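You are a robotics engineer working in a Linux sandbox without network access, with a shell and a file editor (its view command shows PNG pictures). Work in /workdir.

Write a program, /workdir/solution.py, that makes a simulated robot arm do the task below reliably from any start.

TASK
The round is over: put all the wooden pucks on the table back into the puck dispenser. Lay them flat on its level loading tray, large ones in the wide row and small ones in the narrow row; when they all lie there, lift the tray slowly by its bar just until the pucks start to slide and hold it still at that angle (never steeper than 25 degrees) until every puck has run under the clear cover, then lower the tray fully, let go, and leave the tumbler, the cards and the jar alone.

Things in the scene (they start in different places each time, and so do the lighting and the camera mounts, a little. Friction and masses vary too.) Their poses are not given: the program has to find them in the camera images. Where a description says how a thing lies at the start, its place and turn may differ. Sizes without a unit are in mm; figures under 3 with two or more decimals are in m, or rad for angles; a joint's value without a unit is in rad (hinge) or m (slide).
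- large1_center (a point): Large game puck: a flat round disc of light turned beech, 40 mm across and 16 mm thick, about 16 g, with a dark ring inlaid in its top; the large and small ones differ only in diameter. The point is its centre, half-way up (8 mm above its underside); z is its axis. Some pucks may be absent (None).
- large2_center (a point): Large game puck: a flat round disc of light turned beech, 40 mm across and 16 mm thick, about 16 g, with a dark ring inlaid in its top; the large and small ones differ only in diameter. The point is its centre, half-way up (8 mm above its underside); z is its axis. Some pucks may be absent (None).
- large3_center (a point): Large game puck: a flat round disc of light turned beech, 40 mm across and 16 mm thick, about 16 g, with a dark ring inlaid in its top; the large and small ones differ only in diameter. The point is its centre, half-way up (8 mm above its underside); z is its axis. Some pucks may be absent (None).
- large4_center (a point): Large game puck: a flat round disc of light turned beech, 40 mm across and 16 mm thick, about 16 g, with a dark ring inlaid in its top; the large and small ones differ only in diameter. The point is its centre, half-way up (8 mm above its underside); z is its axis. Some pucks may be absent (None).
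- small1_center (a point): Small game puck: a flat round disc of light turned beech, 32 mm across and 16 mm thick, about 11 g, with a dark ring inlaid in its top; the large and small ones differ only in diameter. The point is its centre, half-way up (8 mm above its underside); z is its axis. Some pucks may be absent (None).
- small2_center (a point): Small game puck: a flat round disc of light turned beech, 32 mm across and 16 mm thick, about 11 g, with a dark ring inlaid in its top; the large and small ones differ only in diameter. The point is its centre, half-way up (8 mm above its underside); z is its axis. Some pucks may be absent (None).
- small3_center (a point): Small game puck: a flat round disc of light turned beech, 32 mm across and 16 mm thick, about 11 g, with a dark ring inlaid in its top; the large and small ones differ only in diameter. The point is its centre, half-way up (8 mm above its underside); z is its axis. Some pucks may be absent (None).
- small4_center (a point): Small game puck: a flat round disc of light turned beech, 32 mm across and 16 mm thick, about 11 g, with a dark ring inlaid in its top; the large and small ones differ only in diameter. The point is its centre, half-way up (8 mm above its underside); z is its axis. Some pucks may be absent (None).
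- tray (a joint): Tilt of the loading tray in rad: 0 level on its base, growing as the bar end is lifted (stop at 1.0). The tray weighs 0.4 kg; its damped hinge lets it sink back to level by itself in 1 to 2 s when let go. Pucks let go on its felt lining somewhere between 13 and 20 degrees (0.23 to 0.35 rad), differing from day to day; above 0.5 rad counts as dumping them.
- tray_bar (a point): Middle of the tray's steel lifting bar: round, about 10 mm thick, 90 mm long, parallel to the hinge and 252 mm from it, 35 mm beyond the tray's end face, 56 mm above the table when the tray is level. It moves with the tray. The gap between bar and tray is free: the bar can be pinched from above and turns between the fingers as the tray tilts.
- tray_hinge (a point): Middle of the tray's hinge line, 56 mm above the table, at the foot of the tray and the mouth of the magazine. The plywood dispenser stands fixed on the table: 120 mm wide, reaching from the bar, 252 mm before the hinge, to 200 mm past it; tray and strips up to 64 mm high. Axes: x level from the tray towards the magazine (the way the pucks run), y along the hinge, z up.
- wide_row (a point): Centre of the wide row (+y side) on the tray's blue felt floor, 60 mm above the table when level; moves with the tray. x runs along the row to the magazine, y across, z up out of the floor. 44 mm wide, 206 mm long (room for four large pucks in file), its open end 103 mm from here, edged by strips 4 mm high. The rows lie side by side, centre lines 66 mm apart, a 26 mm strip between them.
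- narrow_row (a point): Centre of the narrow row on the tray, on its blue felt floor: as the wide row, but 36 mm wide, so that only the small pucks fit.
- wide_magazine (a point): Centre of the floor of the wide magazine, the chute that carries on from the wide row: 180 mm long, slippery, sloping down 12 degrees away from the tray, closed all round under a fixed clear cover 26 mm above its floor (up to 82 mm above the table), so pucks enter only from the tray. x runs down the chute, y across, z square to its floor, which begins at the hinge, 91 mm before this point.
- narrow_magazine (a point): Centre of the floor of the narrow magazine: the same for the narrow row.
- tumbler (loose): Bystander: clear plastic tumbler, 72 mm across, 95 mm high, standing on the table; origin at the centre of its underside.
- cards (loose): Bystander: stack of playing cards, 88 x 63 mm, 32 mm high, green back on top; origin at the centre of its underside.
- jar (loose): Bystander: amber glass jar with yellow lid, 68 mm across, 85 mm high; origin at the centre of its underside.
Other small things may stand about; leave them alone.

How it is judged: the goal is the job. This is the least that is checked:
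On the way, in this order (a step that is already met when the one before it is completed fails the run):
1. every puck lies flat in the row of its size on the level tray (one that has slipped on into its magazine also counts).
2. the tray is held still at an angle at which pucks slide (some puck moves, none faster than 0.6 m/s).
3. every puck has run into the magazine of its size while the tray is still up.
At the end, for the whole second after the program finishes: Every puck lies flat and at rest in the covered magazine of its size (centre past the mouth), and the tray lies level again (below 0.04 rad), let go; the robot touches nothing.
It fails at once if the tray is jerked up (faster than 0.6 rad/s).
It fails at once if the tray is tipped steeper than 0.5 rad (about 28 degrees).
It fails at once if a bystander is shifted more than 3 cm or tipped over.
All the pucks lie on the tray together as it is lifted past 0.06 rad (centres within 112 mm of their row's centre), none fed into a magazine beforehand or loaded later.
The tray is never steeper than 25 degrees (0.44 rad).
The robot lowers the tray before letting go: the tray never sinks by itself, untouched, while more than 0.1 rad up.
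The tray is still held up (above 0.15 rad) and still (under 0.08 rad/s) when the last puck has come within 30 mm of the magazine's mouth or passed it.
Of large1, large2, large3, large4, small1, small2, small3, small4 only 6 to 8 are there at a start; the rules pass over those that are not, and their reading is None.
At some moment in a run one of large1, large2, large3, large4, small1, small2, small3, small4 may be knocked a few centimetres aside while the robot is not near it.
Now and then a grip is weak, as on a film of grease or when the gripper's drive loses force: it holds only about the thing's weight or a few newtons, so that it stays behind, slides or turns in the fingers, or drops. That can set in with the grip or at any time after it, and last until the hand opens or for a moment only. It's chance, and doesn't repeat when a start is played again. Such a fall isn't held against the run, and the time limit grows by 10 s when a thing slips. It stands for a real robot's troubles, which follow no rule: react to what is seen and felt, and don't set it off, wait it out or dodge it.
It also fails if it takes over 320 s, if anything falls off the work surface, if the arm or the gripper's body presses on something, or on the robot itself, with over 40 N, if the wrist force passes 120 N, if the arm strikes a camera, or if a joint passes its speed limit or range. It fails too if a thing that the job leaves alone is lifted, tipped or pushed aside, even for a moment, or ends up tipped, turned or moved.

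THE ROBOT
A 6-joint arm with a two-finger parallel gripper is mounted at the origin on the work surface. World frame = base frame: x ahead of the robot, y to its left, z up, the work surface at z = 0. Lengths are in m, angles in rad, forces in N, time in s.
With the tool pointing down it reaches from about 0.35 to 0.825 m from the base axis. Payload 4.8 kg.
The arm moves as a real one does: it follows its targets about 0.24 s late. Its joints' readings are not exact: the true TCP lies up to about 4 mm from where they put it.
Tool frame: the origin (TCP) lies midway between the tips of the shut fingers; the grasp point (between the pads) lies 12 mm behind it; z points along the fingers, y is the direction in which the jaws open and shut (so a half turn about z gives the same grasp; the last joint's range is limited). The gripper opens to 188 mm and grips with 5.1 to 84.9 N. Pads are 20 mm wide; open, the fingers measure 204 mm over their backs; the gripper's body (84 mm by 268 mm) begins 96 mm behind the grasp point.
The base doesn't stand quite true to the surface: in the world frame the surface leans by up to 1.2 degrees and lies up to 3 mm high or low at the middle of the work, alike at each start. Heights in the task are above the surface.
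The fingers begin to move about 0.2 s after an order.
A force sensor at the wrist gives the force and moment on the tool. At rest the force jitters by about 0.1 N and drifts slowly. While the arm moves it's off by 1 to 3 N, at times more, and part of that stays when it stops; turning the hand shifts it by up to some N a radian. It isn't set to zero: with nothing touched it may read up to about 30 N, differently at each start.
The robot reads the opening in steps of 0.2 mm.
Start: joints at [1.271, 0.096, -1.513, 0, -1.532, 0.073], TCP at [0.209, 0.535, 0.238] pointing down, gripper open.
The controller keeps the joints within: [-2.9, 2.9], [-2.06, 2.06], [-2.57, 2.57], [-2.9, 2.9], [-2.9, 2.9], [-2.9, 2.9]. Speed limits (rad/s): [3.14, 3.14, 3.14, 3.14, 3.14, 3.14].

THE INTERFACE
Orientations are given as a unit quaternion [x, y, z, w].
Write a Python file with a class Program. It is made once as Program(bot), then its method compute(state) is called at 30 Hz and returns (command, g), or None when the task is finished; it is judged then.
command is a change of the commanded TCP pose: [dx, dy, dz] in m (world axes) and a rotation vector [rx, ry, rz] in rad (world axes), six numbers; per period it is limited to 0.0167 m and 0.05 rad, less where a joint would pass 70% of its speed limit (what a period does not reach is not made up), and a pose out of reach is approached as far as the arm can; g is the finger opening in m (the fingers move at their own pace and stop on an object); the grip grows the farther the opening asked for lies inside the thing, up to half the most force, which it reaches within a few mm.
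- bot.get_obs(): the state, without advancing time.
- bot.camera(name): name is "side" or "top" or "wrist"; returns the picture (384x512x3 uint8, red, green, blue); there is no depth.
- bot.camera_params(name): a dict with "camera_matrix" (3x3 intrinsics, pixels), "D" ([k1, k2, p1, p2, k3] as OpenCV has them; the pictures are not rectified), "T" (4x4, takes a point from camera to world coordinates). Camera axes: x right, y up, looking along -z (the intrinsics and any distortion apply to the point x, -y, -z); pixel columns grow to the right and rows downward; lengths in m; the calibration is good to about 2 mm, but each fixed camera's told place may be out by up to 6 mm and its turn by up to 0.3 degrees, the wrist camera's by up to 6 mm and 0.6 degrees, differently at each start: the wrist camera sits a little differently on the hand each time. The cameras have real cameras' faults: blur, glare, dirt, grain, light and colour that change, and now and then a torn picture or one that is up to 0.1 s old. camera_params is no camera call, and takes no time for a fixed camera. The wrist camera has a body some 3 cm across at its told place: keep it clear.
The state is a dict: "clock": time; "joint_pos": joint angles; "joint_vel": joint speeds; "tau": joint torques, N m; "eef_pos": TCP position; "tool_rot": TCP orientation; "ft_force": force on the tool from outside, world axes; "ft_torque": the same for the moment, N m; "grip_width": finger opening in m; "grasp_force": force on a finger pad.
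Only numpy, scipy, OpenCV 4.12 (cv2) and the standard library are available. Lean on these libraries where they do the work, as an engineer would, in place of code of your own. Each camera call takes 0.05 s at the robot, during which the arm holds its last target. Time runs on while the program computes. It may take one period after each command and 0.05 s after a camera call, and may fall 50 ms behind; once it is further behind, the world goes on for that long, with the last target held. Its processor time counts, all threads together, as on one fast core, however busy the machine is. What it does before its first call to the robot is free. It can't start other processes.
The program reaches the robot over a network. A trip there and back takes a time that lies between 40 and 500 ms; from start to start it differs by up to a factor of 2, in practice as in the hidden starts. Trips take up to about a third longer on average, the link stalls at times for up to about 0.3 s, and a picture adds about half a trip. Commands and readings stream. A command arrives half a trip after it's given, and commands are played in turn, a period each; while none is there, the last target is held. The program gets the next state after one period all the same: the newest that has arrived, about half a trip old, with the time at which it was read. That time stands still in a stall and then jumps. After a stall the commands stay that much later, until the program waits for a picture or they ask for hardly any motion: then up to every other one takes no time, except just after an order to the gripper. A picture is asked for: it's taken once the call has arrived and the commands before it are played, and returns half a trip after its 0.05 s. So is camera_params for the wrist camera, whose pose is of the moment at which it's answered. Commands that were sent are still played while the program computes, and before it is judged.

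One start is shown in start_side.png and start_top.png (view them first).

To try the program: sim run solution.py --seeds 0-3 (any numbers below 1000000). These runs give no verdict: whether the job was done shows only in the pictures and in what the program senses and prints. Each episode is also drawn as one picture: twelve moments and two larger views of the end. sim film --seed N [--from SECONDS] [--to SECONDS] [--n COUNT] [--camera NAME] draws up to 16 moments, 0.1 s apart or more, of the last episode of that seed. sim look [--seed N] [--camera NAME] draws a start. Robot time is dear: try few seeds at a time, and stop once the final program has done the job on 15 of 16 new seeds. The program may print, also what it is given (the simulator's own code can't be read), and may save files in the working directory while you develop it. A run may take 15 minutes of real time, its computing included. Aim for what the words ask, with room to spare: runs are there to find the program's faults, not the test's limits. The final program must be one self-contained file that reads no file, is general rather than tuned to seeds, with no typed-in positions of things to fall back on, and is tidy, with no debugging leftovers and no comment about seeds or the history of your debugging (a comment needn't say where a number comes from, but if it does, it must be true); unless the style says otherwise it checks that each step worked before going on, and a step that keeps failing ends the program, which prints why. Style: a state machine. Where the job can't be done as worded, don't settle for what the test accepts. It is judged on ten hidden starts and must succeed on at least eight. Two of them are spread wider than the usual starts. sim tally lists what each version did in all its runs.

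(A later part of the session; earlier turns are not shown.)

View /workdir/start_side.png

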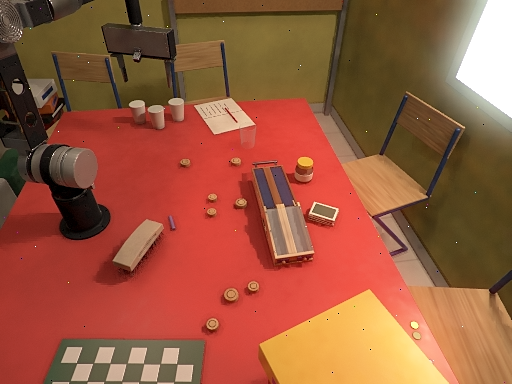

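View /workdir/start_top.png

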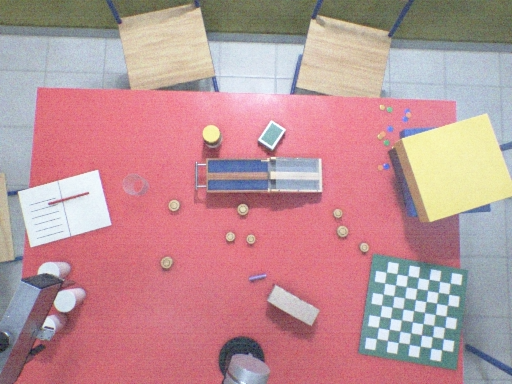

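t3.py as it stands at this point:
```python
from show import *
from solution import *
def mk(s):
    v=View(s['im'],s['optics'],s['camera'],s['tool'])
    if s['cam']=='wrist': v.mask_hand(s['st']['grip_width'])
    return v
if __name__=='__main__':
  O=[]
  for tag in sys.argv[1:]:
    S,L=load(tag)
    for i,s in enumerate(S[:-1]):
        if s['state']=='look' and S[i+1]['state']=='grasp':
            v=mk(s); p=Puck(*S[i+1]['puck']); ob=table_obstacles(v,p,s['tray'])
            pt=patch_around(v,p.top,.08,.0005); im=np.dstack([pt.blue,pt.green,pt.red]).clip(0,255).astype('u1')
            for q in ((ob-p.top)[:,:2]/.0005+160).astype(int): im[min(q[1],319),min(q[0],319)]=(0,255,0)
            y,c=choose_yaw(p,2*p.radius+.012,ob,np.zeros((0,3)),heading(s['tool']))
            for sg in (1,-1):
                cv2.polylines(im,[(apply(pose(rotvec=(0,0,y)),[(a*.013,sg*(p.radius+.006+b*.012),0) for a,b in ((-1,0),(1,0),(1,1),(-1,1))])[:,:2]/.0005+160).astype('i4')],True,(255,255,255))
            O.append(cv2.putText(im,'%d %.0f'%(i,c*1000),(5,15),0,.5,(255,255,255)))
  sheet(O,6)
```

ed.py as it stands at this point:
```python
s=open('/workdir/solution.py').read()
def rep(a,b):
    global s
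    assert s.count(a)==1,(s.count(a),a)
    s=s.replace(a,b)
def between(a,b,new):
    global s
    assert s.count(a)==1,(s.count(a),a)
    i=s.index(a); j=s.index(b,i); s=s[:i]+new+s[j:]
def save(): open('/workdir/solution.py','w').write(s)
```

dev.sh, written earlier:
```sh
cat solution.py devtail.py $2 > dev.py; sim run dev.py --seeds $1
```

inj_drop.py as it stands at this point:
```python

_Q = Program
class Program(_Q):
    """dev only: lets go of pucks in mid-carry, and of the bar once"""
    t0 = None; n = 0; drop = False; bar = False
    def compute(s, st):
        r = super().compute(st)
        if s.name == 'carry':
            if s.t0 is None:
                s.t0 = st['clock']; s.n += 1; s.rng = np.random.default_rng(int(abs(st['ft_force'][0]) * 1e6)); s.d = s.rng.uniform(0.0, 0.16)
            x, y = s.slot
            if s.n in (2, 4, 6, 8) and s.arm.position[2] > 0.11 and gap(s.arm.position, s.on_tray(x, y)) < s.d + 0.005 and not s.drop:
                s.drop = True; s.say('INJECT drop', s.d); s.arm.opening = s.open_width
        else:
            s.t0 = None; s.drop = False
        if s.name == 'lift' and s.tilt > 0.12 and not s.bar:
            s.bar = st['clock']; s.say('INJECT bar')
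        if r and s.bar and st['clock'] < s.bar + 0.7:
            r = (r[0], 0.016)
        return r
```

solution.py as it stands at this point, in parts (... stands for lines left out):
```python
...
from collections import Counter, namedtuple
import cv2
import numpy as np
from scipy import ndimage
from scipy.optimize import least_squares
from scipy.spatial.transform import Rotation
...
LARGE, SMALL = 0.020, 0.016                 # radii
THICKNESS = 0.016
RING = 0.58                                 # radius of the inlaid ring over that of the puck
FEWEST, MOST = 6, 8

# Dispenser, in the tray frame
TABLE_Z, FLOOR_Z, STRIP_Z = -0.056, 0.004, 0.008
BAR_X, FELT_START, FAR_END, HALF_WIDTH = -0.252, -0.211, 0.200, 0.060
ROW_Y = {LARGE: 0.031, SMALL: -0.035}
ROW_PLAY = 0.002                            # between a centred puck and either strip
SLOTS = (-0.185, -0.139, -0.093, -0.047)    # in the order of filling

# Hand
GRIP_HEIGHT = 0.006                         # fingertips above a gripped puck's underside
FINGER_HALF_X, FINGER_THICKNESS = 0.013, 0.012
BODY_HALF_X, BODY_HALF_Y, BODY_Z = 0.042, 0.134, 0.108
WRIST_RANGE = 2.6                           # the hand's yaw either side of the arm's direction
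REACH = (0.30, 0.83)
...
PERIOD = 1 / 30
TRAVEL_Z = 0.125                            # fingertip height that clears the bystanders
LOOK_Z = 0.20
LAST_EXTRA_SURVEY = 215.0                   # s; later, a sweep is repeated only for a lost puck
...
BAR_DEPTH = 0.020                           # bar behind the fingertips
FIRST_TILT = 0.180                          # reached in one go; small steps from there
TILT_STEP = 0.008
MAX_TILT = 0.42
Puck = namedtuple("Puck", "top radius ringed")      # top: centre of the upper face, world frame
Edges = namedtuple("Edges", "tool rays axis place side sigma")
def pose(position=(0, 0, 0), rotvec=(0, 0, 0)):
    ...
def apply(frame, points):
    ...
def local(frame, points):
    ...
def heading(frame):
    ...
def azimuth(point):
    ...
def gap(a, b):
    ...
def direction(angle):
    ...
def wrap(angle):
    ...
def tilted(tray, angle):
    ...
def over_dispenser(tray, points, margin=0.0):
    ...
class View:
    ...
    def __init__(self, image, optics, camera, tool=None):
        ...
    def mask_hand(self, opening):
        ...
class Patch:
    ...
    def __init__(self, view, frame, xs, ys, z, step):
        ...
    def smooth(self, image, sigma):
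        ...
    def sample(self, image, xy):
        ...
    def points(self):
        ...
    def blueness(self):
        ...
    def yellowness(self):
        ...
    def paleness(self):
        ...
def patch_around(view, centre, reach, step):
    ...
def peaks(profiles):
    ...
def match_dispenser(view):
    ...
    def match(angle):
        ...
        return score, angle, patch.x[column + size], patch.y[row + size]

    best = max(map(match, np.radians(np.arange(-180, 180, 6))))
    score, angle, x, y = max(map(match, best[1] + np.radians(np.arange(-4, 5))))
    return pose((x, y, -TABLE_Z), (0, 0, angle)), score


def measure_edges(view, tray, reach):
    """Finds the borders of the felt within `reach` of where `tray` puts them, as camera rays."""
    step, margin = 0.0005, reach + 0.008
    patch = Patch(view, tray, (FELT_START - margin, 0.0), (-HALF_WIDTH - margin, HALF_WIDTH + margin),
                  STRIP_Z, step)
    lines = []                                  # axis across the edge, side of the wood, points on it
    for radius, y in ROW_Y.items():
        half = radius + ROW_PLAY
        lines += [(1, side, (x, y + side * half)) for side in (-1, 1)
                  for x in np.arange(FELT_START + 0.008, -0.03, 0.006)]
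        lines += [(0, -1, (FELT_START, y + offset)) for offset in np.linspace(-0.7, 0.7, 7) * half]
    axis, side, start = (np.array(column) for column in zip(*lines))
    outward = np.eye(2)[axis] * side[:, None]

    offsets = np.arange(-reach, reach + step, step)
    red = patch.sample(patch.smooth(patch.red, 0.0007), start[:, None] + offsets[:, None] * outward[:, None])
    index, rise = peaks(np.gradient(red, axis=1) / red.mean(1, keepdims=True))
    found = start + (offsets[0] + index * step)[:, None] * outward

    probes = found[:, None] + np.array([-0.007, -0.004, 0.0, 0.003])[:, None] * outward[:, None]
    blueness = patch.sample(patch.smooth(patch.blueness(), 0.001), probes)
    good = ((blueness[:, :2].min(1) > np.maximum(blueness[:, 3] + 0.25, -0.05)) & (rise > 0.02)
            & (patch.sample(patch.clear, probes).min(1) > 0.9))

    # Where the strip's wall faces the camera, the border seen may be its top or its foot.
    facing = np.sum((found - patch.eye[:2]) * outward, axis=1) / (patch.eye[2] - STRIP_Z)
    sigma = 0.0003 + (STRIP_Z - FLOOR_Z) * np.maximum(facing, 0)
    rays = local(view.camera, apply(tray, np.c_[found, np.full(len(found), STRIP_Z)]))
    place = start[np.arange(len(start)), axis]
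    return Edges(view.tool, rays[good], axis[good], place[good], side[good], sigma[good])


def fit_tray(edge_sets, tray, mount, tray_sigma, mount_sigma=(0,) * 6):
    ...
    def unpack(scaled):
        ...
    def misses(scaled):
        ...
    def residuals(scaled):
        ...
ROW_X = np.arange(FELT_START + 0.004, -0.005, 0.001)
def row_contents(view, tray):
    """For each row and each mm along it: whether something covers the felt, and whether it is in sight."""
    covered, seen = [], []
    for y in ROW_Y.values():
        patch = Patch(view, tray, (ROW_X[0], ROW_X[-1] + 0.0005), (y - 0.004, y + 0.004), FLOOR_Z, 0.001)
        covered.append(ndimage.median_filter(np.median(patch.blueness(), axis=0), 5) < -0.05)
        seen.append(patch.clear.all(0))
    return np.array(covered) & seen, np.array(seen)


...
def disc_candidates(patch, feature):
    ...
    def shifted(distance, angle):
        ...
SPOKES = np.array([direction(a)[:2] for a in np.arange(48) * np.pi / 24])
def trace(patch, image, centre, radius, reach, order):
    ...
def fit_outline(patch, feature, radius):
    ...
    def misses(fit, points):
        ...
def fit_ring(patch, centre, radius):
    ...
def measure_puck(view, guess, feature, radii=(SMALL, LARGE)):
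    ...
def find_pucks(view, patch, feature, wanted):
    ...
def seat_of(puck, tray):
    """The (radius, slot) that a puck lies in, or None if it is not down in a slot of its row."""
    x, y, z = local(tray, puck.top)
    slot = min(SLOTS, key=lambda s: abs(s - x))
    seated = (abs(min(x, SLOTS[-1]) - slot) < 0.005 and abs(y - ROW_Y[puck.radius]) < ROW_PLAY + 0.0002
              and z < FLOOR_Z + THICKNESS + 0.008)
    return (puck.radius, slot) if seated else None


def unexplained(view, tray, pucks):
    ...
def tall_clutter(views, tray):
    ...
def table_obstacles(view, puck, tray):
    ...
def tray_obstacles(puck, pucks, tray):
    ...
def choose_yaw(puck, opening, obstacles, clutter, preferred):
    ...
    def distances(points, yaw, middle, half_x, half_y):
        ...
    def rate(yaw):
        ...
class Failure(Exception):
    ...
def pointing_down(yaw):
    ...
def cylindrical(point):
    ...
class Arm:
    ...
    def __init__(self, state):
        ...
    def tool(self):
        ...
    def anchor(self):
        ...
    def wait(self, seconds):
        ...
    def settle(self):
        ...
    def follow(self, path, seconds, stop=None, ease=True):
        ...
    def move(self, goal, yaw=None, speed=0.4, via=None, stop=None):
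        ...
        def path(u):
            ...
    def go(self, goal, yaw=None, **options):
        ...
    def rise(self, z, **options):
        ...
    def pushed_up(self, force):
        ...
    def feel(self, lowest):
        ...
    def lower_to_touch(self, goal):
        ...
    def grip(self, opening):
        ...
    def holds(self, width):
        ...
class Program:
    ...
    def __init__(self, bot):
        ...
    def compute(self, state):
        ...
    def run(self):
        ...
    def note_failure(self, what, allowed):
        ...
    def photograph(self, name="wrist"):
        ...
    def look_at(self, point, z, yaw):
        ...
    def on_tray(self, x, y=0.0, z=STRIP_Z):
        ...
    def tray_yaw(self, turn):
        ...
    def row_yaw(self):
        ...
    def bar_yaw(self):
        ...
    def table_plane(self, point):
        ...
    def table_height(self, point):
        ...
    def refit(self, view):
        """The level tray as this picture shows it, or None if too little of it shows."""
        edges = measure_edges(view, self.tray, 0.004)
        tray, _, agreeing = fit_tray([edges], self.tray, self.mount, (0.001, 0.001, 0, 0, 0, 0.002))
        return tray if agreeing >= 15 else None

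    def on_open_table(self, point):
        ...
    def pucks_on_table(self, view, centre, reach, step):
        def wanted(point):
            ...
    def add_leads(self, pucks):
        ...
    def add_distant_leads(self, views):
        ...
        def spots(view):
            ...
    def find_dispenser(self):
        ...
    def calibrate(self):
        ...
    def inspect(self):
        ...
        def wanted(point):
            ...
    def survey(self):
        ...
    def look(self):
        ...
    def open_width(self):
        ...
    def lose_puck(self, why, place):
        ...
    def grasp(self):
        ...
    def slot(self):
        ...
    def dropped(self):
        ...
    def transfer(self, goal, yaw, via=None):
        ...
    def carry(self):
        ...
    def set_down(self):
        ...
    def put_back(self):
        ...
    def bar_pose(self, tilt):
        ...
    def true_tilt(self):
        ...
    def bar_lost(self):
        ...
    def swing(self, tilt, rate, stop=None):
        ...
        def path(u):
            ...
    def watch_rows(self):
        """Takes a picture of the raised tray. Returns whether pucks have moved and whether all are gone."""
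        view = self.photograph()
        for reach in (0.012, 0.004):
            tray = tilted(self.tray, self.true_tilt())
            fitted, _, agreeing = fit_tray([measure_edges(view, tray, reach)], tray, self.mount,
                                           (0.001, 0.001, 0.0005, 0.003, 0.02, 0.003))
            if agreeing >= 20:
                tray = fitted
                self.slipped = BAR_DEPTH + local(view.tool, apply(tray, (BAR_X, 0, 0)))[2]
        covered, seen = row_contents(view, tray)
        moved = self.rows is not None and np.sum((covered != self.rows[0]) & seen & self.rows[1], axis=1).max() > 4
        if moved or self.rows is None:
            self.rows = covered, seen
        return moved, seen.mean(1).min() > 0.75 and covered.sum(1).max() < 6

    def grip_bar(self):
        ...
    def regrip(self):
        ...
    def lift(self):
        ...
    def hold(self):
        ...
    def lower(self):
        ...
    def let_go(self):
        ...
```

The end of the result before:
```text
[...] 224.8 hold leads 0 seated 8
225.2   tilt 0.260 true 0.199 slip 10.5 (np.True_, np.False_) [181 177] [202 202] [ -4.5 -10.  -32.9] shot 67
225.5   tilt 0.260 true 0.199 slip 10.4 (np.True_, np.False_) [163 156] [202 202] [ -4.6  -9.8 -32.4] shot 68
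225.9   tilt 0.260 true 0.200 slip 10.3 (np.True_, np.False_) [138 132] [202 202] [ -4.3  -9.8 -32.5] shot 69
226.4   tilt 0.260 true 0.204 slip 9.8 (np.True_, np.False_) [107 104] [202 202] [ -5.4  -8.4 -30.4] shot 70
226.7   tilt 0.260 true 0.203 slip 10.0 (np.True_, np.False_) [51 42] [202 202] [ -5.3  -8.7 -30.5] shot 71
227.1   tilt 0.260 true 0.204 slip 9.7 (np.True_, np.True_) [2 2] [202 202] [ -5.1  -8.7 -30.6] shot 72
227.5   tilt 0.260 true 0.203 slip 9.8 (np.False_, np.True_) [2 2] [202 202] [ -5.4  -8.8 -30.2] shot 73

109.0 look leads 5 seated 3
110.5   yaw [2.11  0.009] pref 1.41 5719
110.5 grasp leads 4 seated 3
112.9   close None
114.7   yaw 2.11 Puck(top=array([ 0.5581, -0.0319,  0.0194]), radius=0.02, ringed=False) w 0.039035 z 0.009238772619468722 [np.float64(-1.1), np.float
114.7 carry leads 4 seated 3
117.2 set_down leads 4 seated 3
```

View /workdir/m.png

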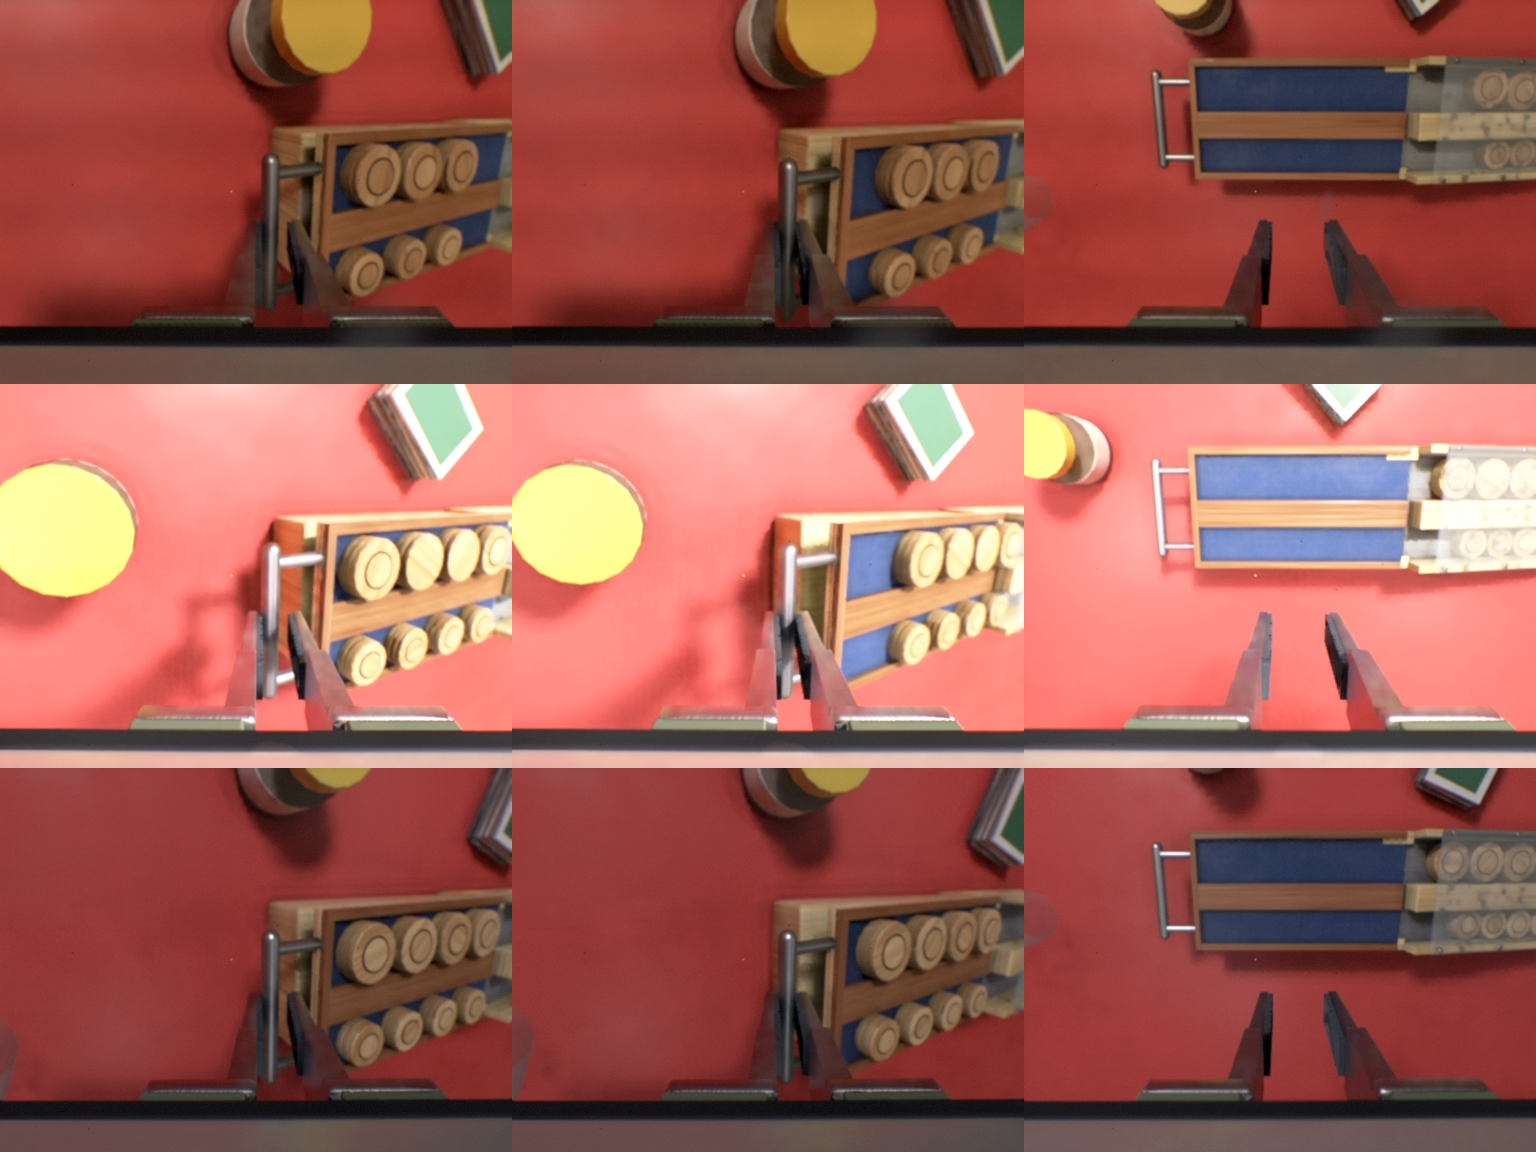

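```bash
cd /workdir; cat > t7.py <<'E'
from t3 import *
import solution,re
src=open('solution.py').read()
for probes in ('-0.007, -0.004','-0.005, -0.003'):
  ns={}; exec(src.replace('-0.007, -0.004',probes),ns)
  for t in ('219852181','219814343','220077770','219831779','221151539','221153133'):
    S,L=load(t); k=[i for i,s in enumerate(S) if s['state']=='lift']; out=[]
    for i in (k[0],k[1],k[len(k)//2],k[-2]):
        s=S[i]; v=mk(s); sl=0
        for reach in (.012,.004):
            x,_,z=local(s['tray'],apply(s['tool'],(0,0,sl-BAR_DEPTH))); g=tilted(s['tray'],np.arctan2(z,-x))
            e=ns['measure_edges'](v,g,reach); f,_,n=fit_tray([e],g,s['mount'],(.001,.001,.0005,.003,.02,.003))
            sl=BAR_DEPTH+local(v.tool,apply(f,(BAR_X,0,0)))[2]
        out.append('n%d/%d end%d %.1f'%(n,len(e.axis),(e.axis==0).sum(),sl*1000))
    print(probes,t,out)
E
python3 t7.py
```

```text
-0.007, -0.004 219852181 ['n15/15 end7 3.6', 'n16/16 end7 3.4', 'n15/15 end7 3.7', 'n14/14 end6 3.9']
-0.007, -0.004 219814343 ['n21/21 end10 3.9', 'n21/21 end10 3.7', 'n20/20 end10 4.0', 'n21/21 end10 4.2']
-0.007, -0.004 220077770 ['n22/22 end10 3.3', 'n22/22 end10 3.4', 'n19/19 end10 3.6', 'n15/15 end8 3.6']
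-0.007, -0.004 219831779 ['n33/33 end11 3.4', 'n33/33 end11 3.3', 'n32/32 end10 3.4', 'n32/32 end10 3.8']
-0.007, -0.004 221151539 ['n7/7 end2 15.2', 'n15/15 end6 15.1', 'n14/14 end6 15.3', 'n15/15 end7 15.4']
-0.007, -0.004 221153133 ['n6/6 end2 10.4', 'n15/15 end6 10.8', 'n13/13 end6 10.8', 'n12/12 end6 10.7']
-0.005, -0.003 219852181 ['n25/25 end9 3.5', 'n24/24 end8 3.5', 'n23/23 end9 3.7', 'n20/20 end8 3.7']
-0.005, -0.003 219814343 ['n28/28 end10 3.8', 'n27/27 end10 3.6', 'n26/26 end10 3.9', 'n26/26 end10 4.4']
-0.005, -0.003 220077770 ['n29/29 end10 3.1', 'n29/29 end10 3.1', 'n28/28 end10 3.2', 'n25/25 end9 3.4']
-0.005, -0.003 219831779 ['n27/27 end11 3.5', 'n27/27 end11 3.4', 'n27/28 end11 3.3', 'n26/26 end10 3.7']
-0.005, -0.003 221151539 ['n19/19 end4 15.4', 'n23/23 end8 15.2', 'n23/23 end8 15.1', 'n22/22 end9 15.2']
-0.005, -0.003 221153133 ['n14/14 end3 9.8', 'n20/20 end7 10.5', 'n20/20 end7 10.7', 'n20/20 end7 10.4']
```

```bash
cd /workdir; python3 - <<'E'
from ed import *
rep("-0.007, -0.004","-0.005, -0.003")
rep("if agreeing >= 20:","if agreeing >= 8:")
rep("(-0.185, -0.139, -0.093, -0.047)","(-0.179, -0.133, -0.087, -0.041)")
rep("- slot) < 0.005","- slot) < 0.004")
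rep("axis=0), 5) < -0.05","axis=0), 5) < -0.15")
save()
E
cat > inj3.py <<'E'

_Q = Program
class Program(_Q):
    """dev only: the bar is lost altogether, once while stepping"""
    bar = False
    def compute(s, st):
        r = super().compute(st)
        if s.name == 'lift' and s.tilt > 0.15 and not s.bar:
            s.bar = st['clock']; s.say('INJECT bar')
        if r and s.bar and st['clock'] < s.bar + 1.3:
            r = (r[0], 0.05)
        return r
E
sh dev.sh 24 inj3.py; grep -A400 -m1 grip_bar $(ls -t d/*.txt | head -1) | cut -c1-120
```

```bash
cd /workdir; sed -n '/^# -* the arm/,$p' solution.py
```

```text
seed 24: ran (155.47 s, 1.97 s of it while the program computed)
  peaks (forces smoothed over 0.04 s; joint_speed as a share of its limit): {'wrist_N': 18.85, 'joint_speed': 0.45}
  printed:
    37.1 s: a puck lies badly on the tray
    123.1 s: no puck lies where one was expected
    146.0 s: something on the tray is not recognised
    149.9 s: something on the tray is not recognised
    153.8 s: something on the tray is not recognised
    Stopped in state inspect: something on the tray is not recognised (3 times)
    tag 221444515 loaded [0.016, 0.016, 0.02, 0.02, 0.02] tilt 0.000
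seed 24 drawn, picture: /workdir/pics/film_21_24.png
1 run
```

```text
# ---------------------------------------------------------------------------------- the arm

class Failure(Exception):
    """A step cannot be done; the text says why."""


def pointing_down(yaw):
    return Rotation.from_euler("xz", (np.pi, yaw))


def cylindrical(point):
    return np.array([np.hypot(point[0], point[1]), azimuth(point), point[2]])


class Arm:
    """Motion primitives. Each is a generator that yields one command per period."""

    def __init__(self, state):
        self.state = state
        self.opening = state["grip_width"]
        self.anchor()
        self.yaw = heading(self.tool)

    @property
    def tool(self):
        return pose(self.state["eef_pos"], Rotation.from_quat(self.state["tool_rot"]).as_rotvec())

    def anchor(self):
        """Takes the reading of the arm at rest as its commanded pose."""
        self.position = np.array(self.state["eef_pos"])
        self.rotation = Rotation.from_quat(self.state["tool_rot"])

    def wait(self, seconds):
        for _ in range(round(seconds / PERIOD)):
            yield np.zeros(6)

    def settle(self):
        """Waits until the lagging arm has arrived, or has come to rest elsewhere."""
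        start = self.state["clock"]
        while self.state["clock"] < start + 2.5:
            yield np.zeros(6)
            waited = self.state["clock"] - start
            arrived = np.linalg.norm(self.state["eef_pos"] - self.position) < 0.0007
            if np.abs(self.state["joint_vel"]).max() < 0.01 and waited > (0.3 if arrived else 1.0):
                return

    def follow(self, path, seconds, stop=None, ease=True):
        """Runs along path(0..1) -> (position, rotation). Returns whether `stop` cut it short."""
        for u in np.linspace(0, 1, int(seconds / PERIOD) + 2)[1:]:
            if stop and stop():
                return True
            position, rotation = path(u * u * (3 - 2 * u) if ease else u)
            command = np.r_[position - self.position, (rotation * self.rotation.inv()).as_rotvec()]
            self.position, self.rotation = position, rotation
            yield command
        return False

    def move(self, goal, yaw=None, speed=0.4, via=None, stop=None):
        """Moves round the base to `goal`, bending towards `via`, and ends pointing down."""
        start, end = cylindrical(self.position), cylindrical(goal)
        middle = (start + end) / 2 if via is None else cylindrical(via)
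        first_yaw = self.yaw
        turn = 0.0 if yaw is None else yaw - first_yaw
        askew = (self.rotation * pointing_down(first_yaw).inv()).as_rotvec()

        def path(u):
            radius, angle, z = (1 - u) ** 2 * start + 2 * u * (1 - u) * middle + u * u * end
            self.yaw = first_yaw + u * turn
            return (radius * direction(angle) + (0, 0, z),
                    Rotation.from_rotvec((1 - u) * askew) * pointing_down(self.yaw))

        scale = (1, max(start[0], end[0]), 1)
        length = np.linalg.norm((middle - start) * scale) + np.linalg.norm((end - middle) * scale)
        seconds = 1.5 * max(length / speed, (abs(turn) + np.linalg.norm(askew)) / 1.35,
                            abs(turn - end[1] + start[1]) / 1.8, np.sqrt(length), 0.15)
        return (yield from self.follow(path, seconds, stop))

    def go(self, goal, yaw=None, **options):
        """Moves, comes to rest and checks the arrival. Returns whether it was stopped on the way."""
        # Joint friction leaves short moves a little unfinished; that is no error of the command.
        tolerance = 0.0012 if np.linalg.norm(goal - self.position) > 0.05 else 0.004
        for _ in range(3):
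            if (yield from self.move(goal, yaw, **options)):
                return True
            yield from self.settle()
            if np.linalg.norm(self.state["eef_pos"] - goal) < tolerance:
                return False
            self.anchor()
            tolerance, options["via"] = 0.004, None
        raise Failure(f"the arm does not reach {np.round(goal, 3)}")

    def rise(self, z, **options):
        if self.position[2] > z - 0.001:
            return False
        return (yield from self.move(np.r_[self.position[:2], z], **options))

    def pushed_up(self, force):
        """A stop condition: the hand is pushed up by `force` more than it is now."""
        rest = self.state["ft_force"][2]
        return lambda: self.state["ft_force"][2] - rest > force

    def feel(self, lowest):
        """Sinks slowly until the hand touches. Returns the height there, or None at `lowest`."""
        start, rotation, touching = self.position, self.rotation, self.pushed_up(3.0)
        depth = max(start[2] - lowest, 0.0)
        if not (yield from self.follow(lambda u: (start - (0, 0, u * depth), rotation), depth / 0.010,
                                       touching, ease=False)):
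            yield from self.follow(lambda u: (self.position, rotation), 0.5, touching)
        return self.state["eef_pos"][2] if touching() else None

    def lower_to_touch(self, goal):
        """Lowers what is held until it touches, which it should at `goal`, and takes the load off."""
        if not (yield from self.go(goal + (0, 0, 0.006), speed=0.04, stop=self.pushed_up(5.0))):
            yield from self.feel(goal[2] - 0.004)
        yield from self.move(np.r_[goal[:2], self.state["eef_pos"][2] + 0.0005])

    def grip(self, opening):
        """Orders the fingers and waits until they have stopped."""
        self.opening = opening
        yield from self.wait(0.45)
        widths = []
        while len(widths) < 60 and (len(widths) < 4 or np.ptp(widths[-4:]) > 0.0005):
            if not widths or self.state["clock"] > clock:
                widths.append(self.state["grip_width"])
            clock = self.state["clock"]
            yield np.zeros(6)

    def holds(self, width):
        return abs(self.state["grip_width"] - width) < 0.0035


# ---------------------------------------------------------------------------------- the job

class Program:
    """State machine. A state is a generator method that yields commands and returns the next state.

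    find_dispenser -> calibrate -> inspect
    inspect   -> look (a puck is left on the table), grasp (one lies badly on the tray),
                 survey (none is known to be left), grip_bar (all are loaded)
    look -> grasp -> carry -> set_down -> inspect;  a lost puck leads back to inspect,
                                                    a blocked slot through put_back to inspect
    survey    -> look, or inspect if it finds nothing
    grip_bar -> lift <-> hold -> lower -> let_go;   a lost bar leads through regrip to grip_bar
    """

    def __init__(self, bot):
        self.bot = bot
        self.arm = None
        self.machine = self.run()
        self.optics = {}
        self.mount = None           # wrist camera in the tool frame
        self.tray = None            # frame of the level tray
        self.clutter = None
        self.touches = []           # (place, height felt there above table_plane)
        self.leads = []             # places on the table where a puck is thought to lie
        self.false_leads = []
        self.surveyed = False
        self.on_board = []          # the pucks on the tray at the last inspection
        self.seated = set()         # (radius, slot) of those that lie well
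        self.most_seated = 0        # a loaded puck may be knocked on into the magazine
        self.puck = None            # the puck being handled
        self.vacated = None         # (place, yaw) of the last grip on the table
        self.grasp_yaw = None
        self.tilt = 0.0             # as commanded
        self.slipped = 0.0          # how far the bar has moved towards the fingertips
        self.rows = None            # last row_contents
        self.trouble = None         # why the tray is being lowered before it is empty
        self.failures = Counter()

    def compute(self, state):
        self.arm = self.arm or Arm(state)
        self.arm.state = state
        command = next(self.machine, None)
        return None if command is None else (command, self.arm.opening)

    def run(self):
        state = self.find_dispenser
        try:
            while state:
                state = yield from state()
        except Failure as failure:
            print(f"Stopped in state {state.__name__}: {failure}")
        else:
            print("Done: the pucks are in the dispenser.")

    def note_failure(self, what, allowed):
        self.failures[what] += 1
        print(f"{self.arm.state['clock']:.1f} s: {what}")
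        if self.failures[what] > allowed:
            raise Failure(f"{what} ({self.failures[what]} times)")

    # ------------------------------------------------------------------------------ helpers

    def photograph(self, name="wrist"):
        image = self.bot.camera(name)
        first = name not in self.optics
        if first:
            self.optics[name] = self.bot.camera_params(name)
        self.arm.state = self.bot.get_obs()
        optics, tool = self.optics[name], self.arm.tool
        told = optics["T"] @ np.diag([1.0, -1.0, -1.0, 1.0])
        if name != "wrist":
            return View(image, optics, told)
        if first:
            self.mount = np.linalg.inv(tool) @ told
        view = View(image, optics, tool @ self.mount, tool)
        view.mask_hand(self.arm.state["grip_width"])
        return view

    def look_at(self, point, z, yaw):
        """Brings `point` into the clear part of the wrist picture, ahead of the fingers."""
        goal = np.r_[(point - 0.06 * direction(yaw))[:2], z]
        goal[:2] *= np.clip(gap(goal, (0, 0)), REACH[0] + 0.04, REACH[1] - 0.05) / gap(goal, (0, 0))
        yield from self.arm.rise(TRAVEL_Z)
        yield from self.arm.go(goal, yaw)
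        return self.photograph()

    def on_tray(self, x, y=0.0, z=STRIP_Z):
        return apply(self.tray, (x, y, z))

    def tray_yaw(self, turn):
        """The hand's yaw, turned by `turn` from the tray's x, as the wrist can take it."""
        middle = azimuth(self.on_tray(FELT_START / 2))
        return middle + wrap(heading(self.tray) + turn - middle)

    @property
    def row_yaw(self):
        """Jaws across the rows, camera on the side of the bar."""
        return self.tray_yaw(np.pi)

    @property
    def bar_yaw(self):
        """Jaws across the bar, camera away from the base."""
        return (self.tray_yaw(0.0) + self.row_yaw) / 2

    def table_plane(self, point):
        """Height at `point` of the plane on which the dispenser stands."""
        normal, origin = self.tray[:3, 2], self.on_tray(0.0, 0.0, TABLE_Z)
        return origin[2] - normal[:2] @ (point[:2] - origin[:2]) / normal[2]

    def table_height(self, point):
        """The plane's height, corrected by the nearest touch."""
        return self.table_plane(point) + min(self.touches, key=lambda t: gap(t[0], point), default=(None, 0.0))[1]

    def refit(self, view):
        """The level tray as this picture shows it, or None if too little of it shows."""
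        edges = measure_edges(view, self.tray, 0.004)
        tray, _, agreeing = fit_tray([edges], self.tray, self.mount, (0.001, 0.001, 0, 0, 0, 0.002))
        return tray if agreeing >= 15 else None

    def on_open_table(self, point):
        return REACH[0] < gap(point, (0, 0)) < REACH[1] and not over_dispenser(self.tray, point)

    def pucks_on_table(self, view, centre, reach, step):
        def wanted(point):
            """Not a puck on the tray either, which seen from the side seems to lie beyond it."""
            sight = view.camera[:3, 3] - point
            return (self.on_open_table(point)
                    and not over_dispenser(self.tray, point + sight * (FLOOR_Z - TABLE_Z) / sight[2]))

        patch = patch_around(view, np.r_[centre[:2], self.table_height(centre) + THICKNESS], reach, step)
        return find_pucks(view, patch, Patch.yellowness, wanted)

    def add_leads(self, pucks):
        for puck in pucks:
            if puck.ringed or sum(gap(puck.top, place) < 0.03 for place in self.false_leads) < 2:
                self.leads = [lead for lead in self.leads if gap(lead, puck.top) > 0.028] + [puck.top]

    def add_distant_leads(self, views):
        """The fixed cameras see a puck as a mere spot; it counts if both put it in the same place."""
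        def spots(view):
            patch = Patch(view, np.eye(4), (0.0, 0.9), (-0.85, 0.85), THICKNESS / 2, 0.003)
            redness = patch.red / patch.green
            return [spot for spot in filter(self.on_open_table, disc_candidates(patch, patch.yellowness()))
                    if np.median(patch.sample(redness, spot[:2] + 0.035 * SPOKES[None])) > 1.1][:30]

        top, side = map(spots, views)
        self.add_leads(Puck(spot, None, False) for spot in top if any(gap(spot, other) < 0.05 for other in side))

    # ------------------------------------------------------------------------------ finding

    def find_dispenser(self):
        yield from self.arm.wait(0.1)
        views = [self.photograph("top"), self.photograph("side")]
        self.tray, score = max(map(match_dispenser, views), key=lambda match: match[1])
        if score < 0.55:
            self.note_failure("the dispenser is not seen", 5)
            return self.find_dispenser
        self.clutter = tall_clutter(views, self.tray)
        self.add_distant_leads(views)
        return self.calibrate

    def calibrate(self):
        """Fits the tray and the camera's mount to views from three sides; a touch gives the height."""
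        arm, views = self.arm, []
        arm.opening = 0.0
        for yaw, z in ((self.tray_yaw(0.0), 0.22), (self.bar_yaw, 0.17), (self.row_yaw, 0.25), (self.row_yaw, TRAVEL_Z)):
            views.append((yield from self.look_at(self.on_tray(-0.12), z, yaw)))
            edges = measure_edges(views[-1], self.tray, 0.020)
            self.tray = fit_tray([edges], self.tray, self.mount, (0.02, 0.02, 0, 0, 0, 0.03))[0]

        tray, mount = self.tray, self.mount
        for reach in (0.018, 0.006, 0.003):
            for view in views:
                view.camera = view.tool @ mount
            tray, mount, agreeing = fit_tray([measure_edges(view, tray, reach) for view in views], tray, self.mount,
                                             (0.02, 0.02, 0.01, 0.02, 0.02, 0.03), (0.004,) * 3 + (0.007,) * 3)
        if agreeing < 30:
            self.note_failure("the tray's rows are not seen clearly", 2)
            return self.calibrate

        strip = apply(tray, (FELT_START / 2, (ROW_Y[LARGE] - LARGE + ROW_Y[SMALL] + SMALL) / 2, STRIP_Z))
        yield from arm.go(strip + (0, 0, 0.013))
        height = yield from arm.feel(strip[2] - 0.013)
        yield from arm.rise(TRAVEL_Z)
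        if height is None:
            self.note_failure("the tray is not felt where it was seen", 2)
            return self.calibrate
        self.tray = pose((0, 0, height - strip[2])) @ tray
        self.mount = pose((0, 0, strip[2] - height)) @ mount
< truncated lines 321-343 >
...      self.most_seated = max(self.most_seated, len(self.seated))
        if strays:
            self.note_failure("a puck lies badly on the tray", 6)
            self.puck = max(strays, key=lambda puck: puck.top[2])
            self.grasp_yaw, _ = choose_yaw(self.puck, self.open_width, tray_obstacles(self.puck, pucks, tray),
                                           self.clutter, self.row_yaw)
            return self.grasp
        if len(self.seated) < MOST and self.leads:
            return self.look
        if len(self.seated) < MOST and not self.surveyed:
            return self.survey
        if self.most_seated < FEWEST:
            self.note_failure(f"only {len(self.seated)} pucks are found", 1)
            self.false_leads.clear()
            return self.survey
        return self.grip_bar

    def survey(self):
        """Sweeps the table with the wrist camera for pucks that are left."""
        side = np.sign(self.row_yaw - self.bar_yaw)
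        for angle in np.radians((-60, -35, -10, 15, 40, 62)):
            middle = 0.52 * direction(angle)
            view = yield from self.look_at(middle, 0.32, angle + side * np.pi / 2)
            self.add_leads(self.pucks_on_table(view, middle, 0.36, 0.0025))
        self.add_distant_leads([self.photograph("top"), self.photograph("side")])
        self.surveyed = True
        return self.look if self.leads else self.inspect

    def look(self):
        """Finds the puck at the next lead, which may have been knocked aside, and plans the grasp."""
        lead = min(self.leads, key=lambda place: gap(place, self.on_tray(FELT_START / 2)))
        yaw = azimuth(lead) + np.clip(self.row_yaw - azimuth(lead), -WRIST_RANGE + 0.3, WRIST_RANGE - 0.3)
        self.leads = [place for place in self.leads if place is not lead]
        for shift in (0.0, 0.06):
            view = yield from self.look_at(lead + shift * direction(azimuth(lead)), LOOK_Z + shift, yaw)
            pucks, known = self.pucks_on_table(view, lead, 0.16, 0.002), len(self.leads)
            self.add_leads(pucks)
            self.puck = min(pucks, key=lambda puck: gap(puck.top, lead), default=None)
            found = self.puck is not None and gap(self.puck.top, lead) < 0.04
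            if found or len(self.leads) > known:
                break
        if not found:
            self.note_failure("no puck lies where one was expected", 12)
            self.false_leads.append(lead)
            return self.look if self.leads else self.inspect

        self.leads = [place for place in self.leads if gap(place, self.puck.top) > 0.02]
        self.grasp_yaw, _ = choose_yaw(self.puck, self.open_width, table_obstacles(view, self.puck, self.tray),
                                       self.clutter, yaw)
        return self.grasp

    # ------------------------------------------------------------------------------ loading

    @property
    def open_width(self):
        return 2 * self.puck.radius + 0.012

    def lose_puck(self, why, place):
        """Gives up the puck in hand; it is looked for at `place` and on the tray."""
        self.note_failure(why, 6)
        self.surveyed = False
        if not over_dispenser(self.tray, place, -0.03):
            self.leads.append(np.array(place))
        self.arm.opening = self.open_width
        yield from self.arm.rise(TRAVEL_Z)
        return self.inspect

    def grasp(self):
        arm, top, radius = self.arm, self.puck.top, self.puck.radius
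        from_tray = over_dispenser(self.tray, top, 0.005)
        arm.opening = self.open_width
        yield from arm.move(np.r_[top[:2], TRAVEL_Z + 0.05], self.grasp_yaw)
        if (yield from arm.go(top + (0, 0, 0.018), stop=arm.pushed_up(15.0))):
            return (yield from self.lose_puck("the way down to a puck is blocked", top))

        close_up = measure_puck(self.photograph(), top, Patch.paleness if from_tray else Patch.yellowness, (radius,))
        if close_up:
            top = np.r_[close_up.top[:2], top[2]]
            if gap(top, arm.position) > 0.002:
                yield from arm.move(np.r_[top[:2], arm.position[2]])

        underside = top[2] - THICKNESS if from_tray else self.table_height(top)
        feel_first = not from_tray and all(gap(place, top) > 0.12 for place, _ in self.touches)
        if (yield from arm.go(np.r_[top[:2], underside + (0.009 if feel_first else GRIP_HEIGHT)],
                              speed=0.06, stop=arm.pushed_up(8.0))):
            return (yield from self.lose_puck("the way down to a puck is blocked", top))
        if feel_first:
            height = yield from arm.feel(underside - 0.012)
            if height is None:
                return (yield from self.lose_puck("the table is not felt beside a puck", top))
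            self.touches.append((top, height - self.table_plane(top)))
            yield from arm.go(np.r_[top[:2], height + GRIP_HEIGHT])

        yield from arm.grip(2 * SMALL - 0.010)
        radius = next((r for r in ROW_Y if arm.holds(2 * r)), None)
        if radius is None:
            yield from arm.grip(self.open_width)
            return (yield from self.lose_puck("the fingers did not close on the puck", top))
        self.on_board = [puck for puck in self.on_board if puck is not self.puck]
        self.puck = self.puck._replace(radius=radius)
        if not from_tray:
            self.vacated = arm.position, arm.yaw
        return self.put_back if self.slot is None else self.carry

    @property
    def slot(self):
        """Tray x and y of the first slot that is free for the puck in hand, or None."""
        y = ROW_Y[self.puck.radius]
        for x in SLOTS:
            if all(gap(other.top, self.on_tray(x, y)) > other.radius + self.puck.radius + 0.001
                   for other in self.on_board):
                return x, y
        return None

    def dropped(self):
        return not self.arm.holds(2 * self.puck.radius)

    def transfer(self, goal, yaw, via=None):
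        """Carries the puck up, across and down to `goal`. Returns whether it is still held."""
        arm = self.arm
        return not ((yield from arm.rise(TRAVEL_Z, speed=0.25, stop=self.dropped))
                    or (yield from arm.move(np.r_[goal[:2], TRAVEL_Z], yaw, speed=0.35, via=via, stop=self.dropped))
                    or (yield from arm.go(goal, stop=self.dropped))
                    or self.dropped())

    def carry(self):
        """Brings the puck over its slot from the side: a dropped one misses the magazine and the bar."""
        x, y = self.slot
        start = local(self.tray, self.arm.position)
        via = None if FELT_START < start[0] < 0 else np.r_[self.on_tray(x, np.copysign(0.18, start[1]))[:2], TRAVEL_Z]
        if (yield from self.transfer(self.on_tray(x, y, FLOOR_Z + THICKNESS + 0.008 + GRIP_HEIGHT), self.row_yaw, via)):
            return self.set_down
        return (yield from self.lose_puck("the puck slipped from the fingers", self.arm.state["eef_pos"]))

    def set_down(self):
        """Lines the puck up with its row as one picture shows both, and lowers it until it touches."""
        arm, radius = self.arm, self.puck.radius
        expected = arm.state["eef_pos"] + (0, 0, THICKNESS - GRIP_HEIGHT)
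        for _ in range(3):
            view = self.photograph()
            tray, held = self.refit(view), measure_puck(view, expected, Patch.paleness, (radius,))
            if tray is not None and held and held.ringed == self.puck.ringed:
                break
        # Without a ring to go by, the jaws centre the puck better than its outline is seen.
        centre = held.top if held and held.ringed else expected
        tray = self.tray if tray is None else tray
        shift = apply(tray, (*self.slot, FLOOR_Z)) - (centre[0], centre[1], 0.0)
        goal = np.r_[arm.state["eef_pos"][:2] + shift[:2], shift[2] + GRIP_HEIGHT]

        yield from arm.move(np.r_[goal[:2], arm.position[2]])
        yield from arm.lower_to_touch(goal)
        if arm.state["eef_pos"][2] > goal[2] + 0.008 and not self.dropped():
            self.note_failure("something lies in the puck's slot", 3)
            return self.put_back
        yield from arm.grip(self.open_width)
        yield from arm.rise(TRAVEL_Z)
        if arm.state["clock"] < LAST_EXTRA_SURVEY:
            self.surveyed = False
        return self.inspect

    def put_back(self):
        """Parks a puck for which there is no room on the table, where the last one was taken."""
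        if self.vacated is None:
            raise Failure("there is no place for the puck")
        place, yaw = self.vacated
        if not (yield from self.transfer(place + (0, 0, 0.03), yaw)):
            return (yield from self.lose_puck("the puck slipped from the fingers", self.arm.state["eef_pos"]))
        yield from self.arm.lower_to_touch(place)
        yield from self.arm.grip(self.open_width)
        yield from self.arm.rise(TRAVEL_Z)
        self.leads.append(place)
        self.note_failure("a puck is put back on the table", 3)
        return self.inspect

    # ------------------------------------------------------------------------------ tilting

    def bar_pose(self, tilt):
        """The hand on the bar. It leans back as the tray rises, so that the camera sees the mouth."""
        rotation = Rotation.from_rotvec(-np.clip(2.5 * tilt, 0.0, 0.42) * self.tray[:3, 1]) * pointing_down(self.bar_yaw)
        return apply(tilted(self.tray, tilt), (BAR_X, 0, 0)) + rotation.apply((0, 0, BAR_DEPTH)), rotation

    def true_tilt(self):
        """The tray's angle by the arm's reading; under load the arm stays short of its command."""
        x, _, z = local(self.tray, apply(self.arm.tool, (0, 0, self.slipped - BAR_DEPTH)))
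        return np.arctan2(z, -x)

    def bar_lost(self):
        return self.arm.state["grip_width"] < 0.006

    def swing(self, tilt, rate, stop=None):
        """Takes the bar along its arc to `tilt`. Returns whether it was stopped on the way."""
        start = self.tilt

        def path(u):
            self.tilt = start + u * (tilt - start)
            return self.bar_pose(self.tilt)

        return (yield from self.arm.follow(path, 1.5 * abs(tilt - start) / rate, stop or self.bar_lost))

    def watch_rows(self):
        """Takes a picture of the raised tray. Returns whether pucks have moved and whether all are gone."""
        view = self.photograph()
        for reach in (0.012, 0.004):
            tray = tilted(self.tray, self.true_tilt())
            fitted, _, agreeing = fit_tray([measure_edges(view, tray, reach)], tray, self.mount,
                                           (0.001, 0.001, 0.0005, 0.003, 0.02, 0.003))
            if agreeing >= 8:
                tray = fitted
                self.slipped = BAR_DEPTH + local(view.tool, apply(tray, (BAR_X, 0, 0)))[2]
        covered, seen = row_contents(view, tray)
        moved = self.rows is not None and np.sum((covered != self.rows[0]) & seen & self.rows[1], axis=1).max() > 4
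        if moved or self.rows is None:
            self.rows = covered, seen
        return moved, seen.mean(1).min() > 0.75 and covered.sum(1).max() < 6

    def grip_bar(self):
        arm = self.arm
        arm.opening = 0.032
        self.tilt, self.slipped = 0.0, 0.0
        yield from arm.rise(TRAVEL_Z)
        yield from arm.go(np.r_[self.bar_pose(0.0)[0][:2], TRAVEL_Z], self.bar_yaw)
        tray = self.refit(self.photograph())
        if tray is None:
            self.note_failure("the tray is not seen level", 4)
            return self.grip_bar
        self.tray = tray
        if (yield from arm.go(self.bar_pose(0.0)[0], speed=0.08, stop=arm.pushed_up(8.0))):
            self.note_failure("the way down to the bar is blocked", 2)
            return self.grip_bar
        yield from arm.grip(0.0)
        return self.lift if arm.holds(0.010) else self.regrip

    def regrip(self):
        """The bar is not in the fingers, so the tray lies level or sinks there."""
        self.note_failure("the bar is not in the fingers", 4)
        yield from self.arm.grip(0.032)
        yield from self.arm.move(np.r_[self.arm.position[:2], max(self.arm.position[2] + 0.03, TRAVEL_Z)])
        yield from self.arm.wait(1.5)
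        return self.grip_bar

    def lift(self):
        """Raises the tray in small steps until pucks slide."""
        if self.tilt < FIRST_TILT:
            if (yield from self.swing(FIRST_TILT, 0.09)):
                return self.regrip
            yield from self.arm.wait(0.5)
            self.rows = None
            self.watch_rows()
            yield from self.arm.wait(0.4)
            if any(self.watch_rows()):
                return self.hold
        while self.true_tilt() + TILT_STEP < MAX_TILT:
            if self.slipped > BAR_DEPTH - 0.008 or self.tilt > self.true_tilt() + 0.1:
                self.note_failure("the tray does not follow the hand", 2)
                return self.lower
            yield from self.swing(self.tilt + TILT_STEP, 0.025)
            yield from self.arm.wait(0.5)
            moved, empty = self.watch_rows()
            if self.bar_lost():
                return self.regrip
            if moved or empty:
                return self.hold
        self.trouble = "pucks stay on the tray at the steepest tilt allowed"
        return self.lower

    def hold(self):
        """Keeps the tray still while pucks run; those that stay behind need it a little steeper."""
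        last_moved = last_covered = self.arm.state["clock"]
        while True:
            yield from self.arm.wait(0.2)
            moved, empty = self.watch_rows()
            now = self.arm.state["clock"]
            if self.bar_lost():
                return self.regrip
            last_moved = now if moved else last_moved
            last_covered = last_covered if empty else now
            if now > last_covered + 1.5:
                return self.lower
            if now > last_moved + 2.0 and not empty:
                return self.lift

    def lower(self):
        arm = self.arm
        if not (yield from self.swing(0.06 - self.slipped / BAR_X, 0.15)):
            yield from arm.wait(0.4)
            landed = arm.pushed_up(6.0)
            yield from self.swing(-0.025, 0.04, lambda: landed() or self.bar_lost() or self.true_tilt() < 0.004)
            yield from arm.wait(0.4)
        return self.let_go

    def let_go(self):
        """Releases the bar and checks from above that the tray lies level and empty."""
        yield from self.arm.grip(0.032)
        yield from self.arm.rise(max(self.arm.position[2] + 0.03, TRAVEL_Z), speed=0.15)
        for _ in range(3):
            view = yield from self.look_at(self.on_tray(-0.115), 0.22, self.bar_yaw)
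            tray = self.refit(view)
            if tray is not None and not unexplained(view, tray, []):
                return None
        if self.trouble:
            raise Failure(self.trouble)
        self.note_failure("the tray is not level and empty", 3)
        return self.grip_bar
```

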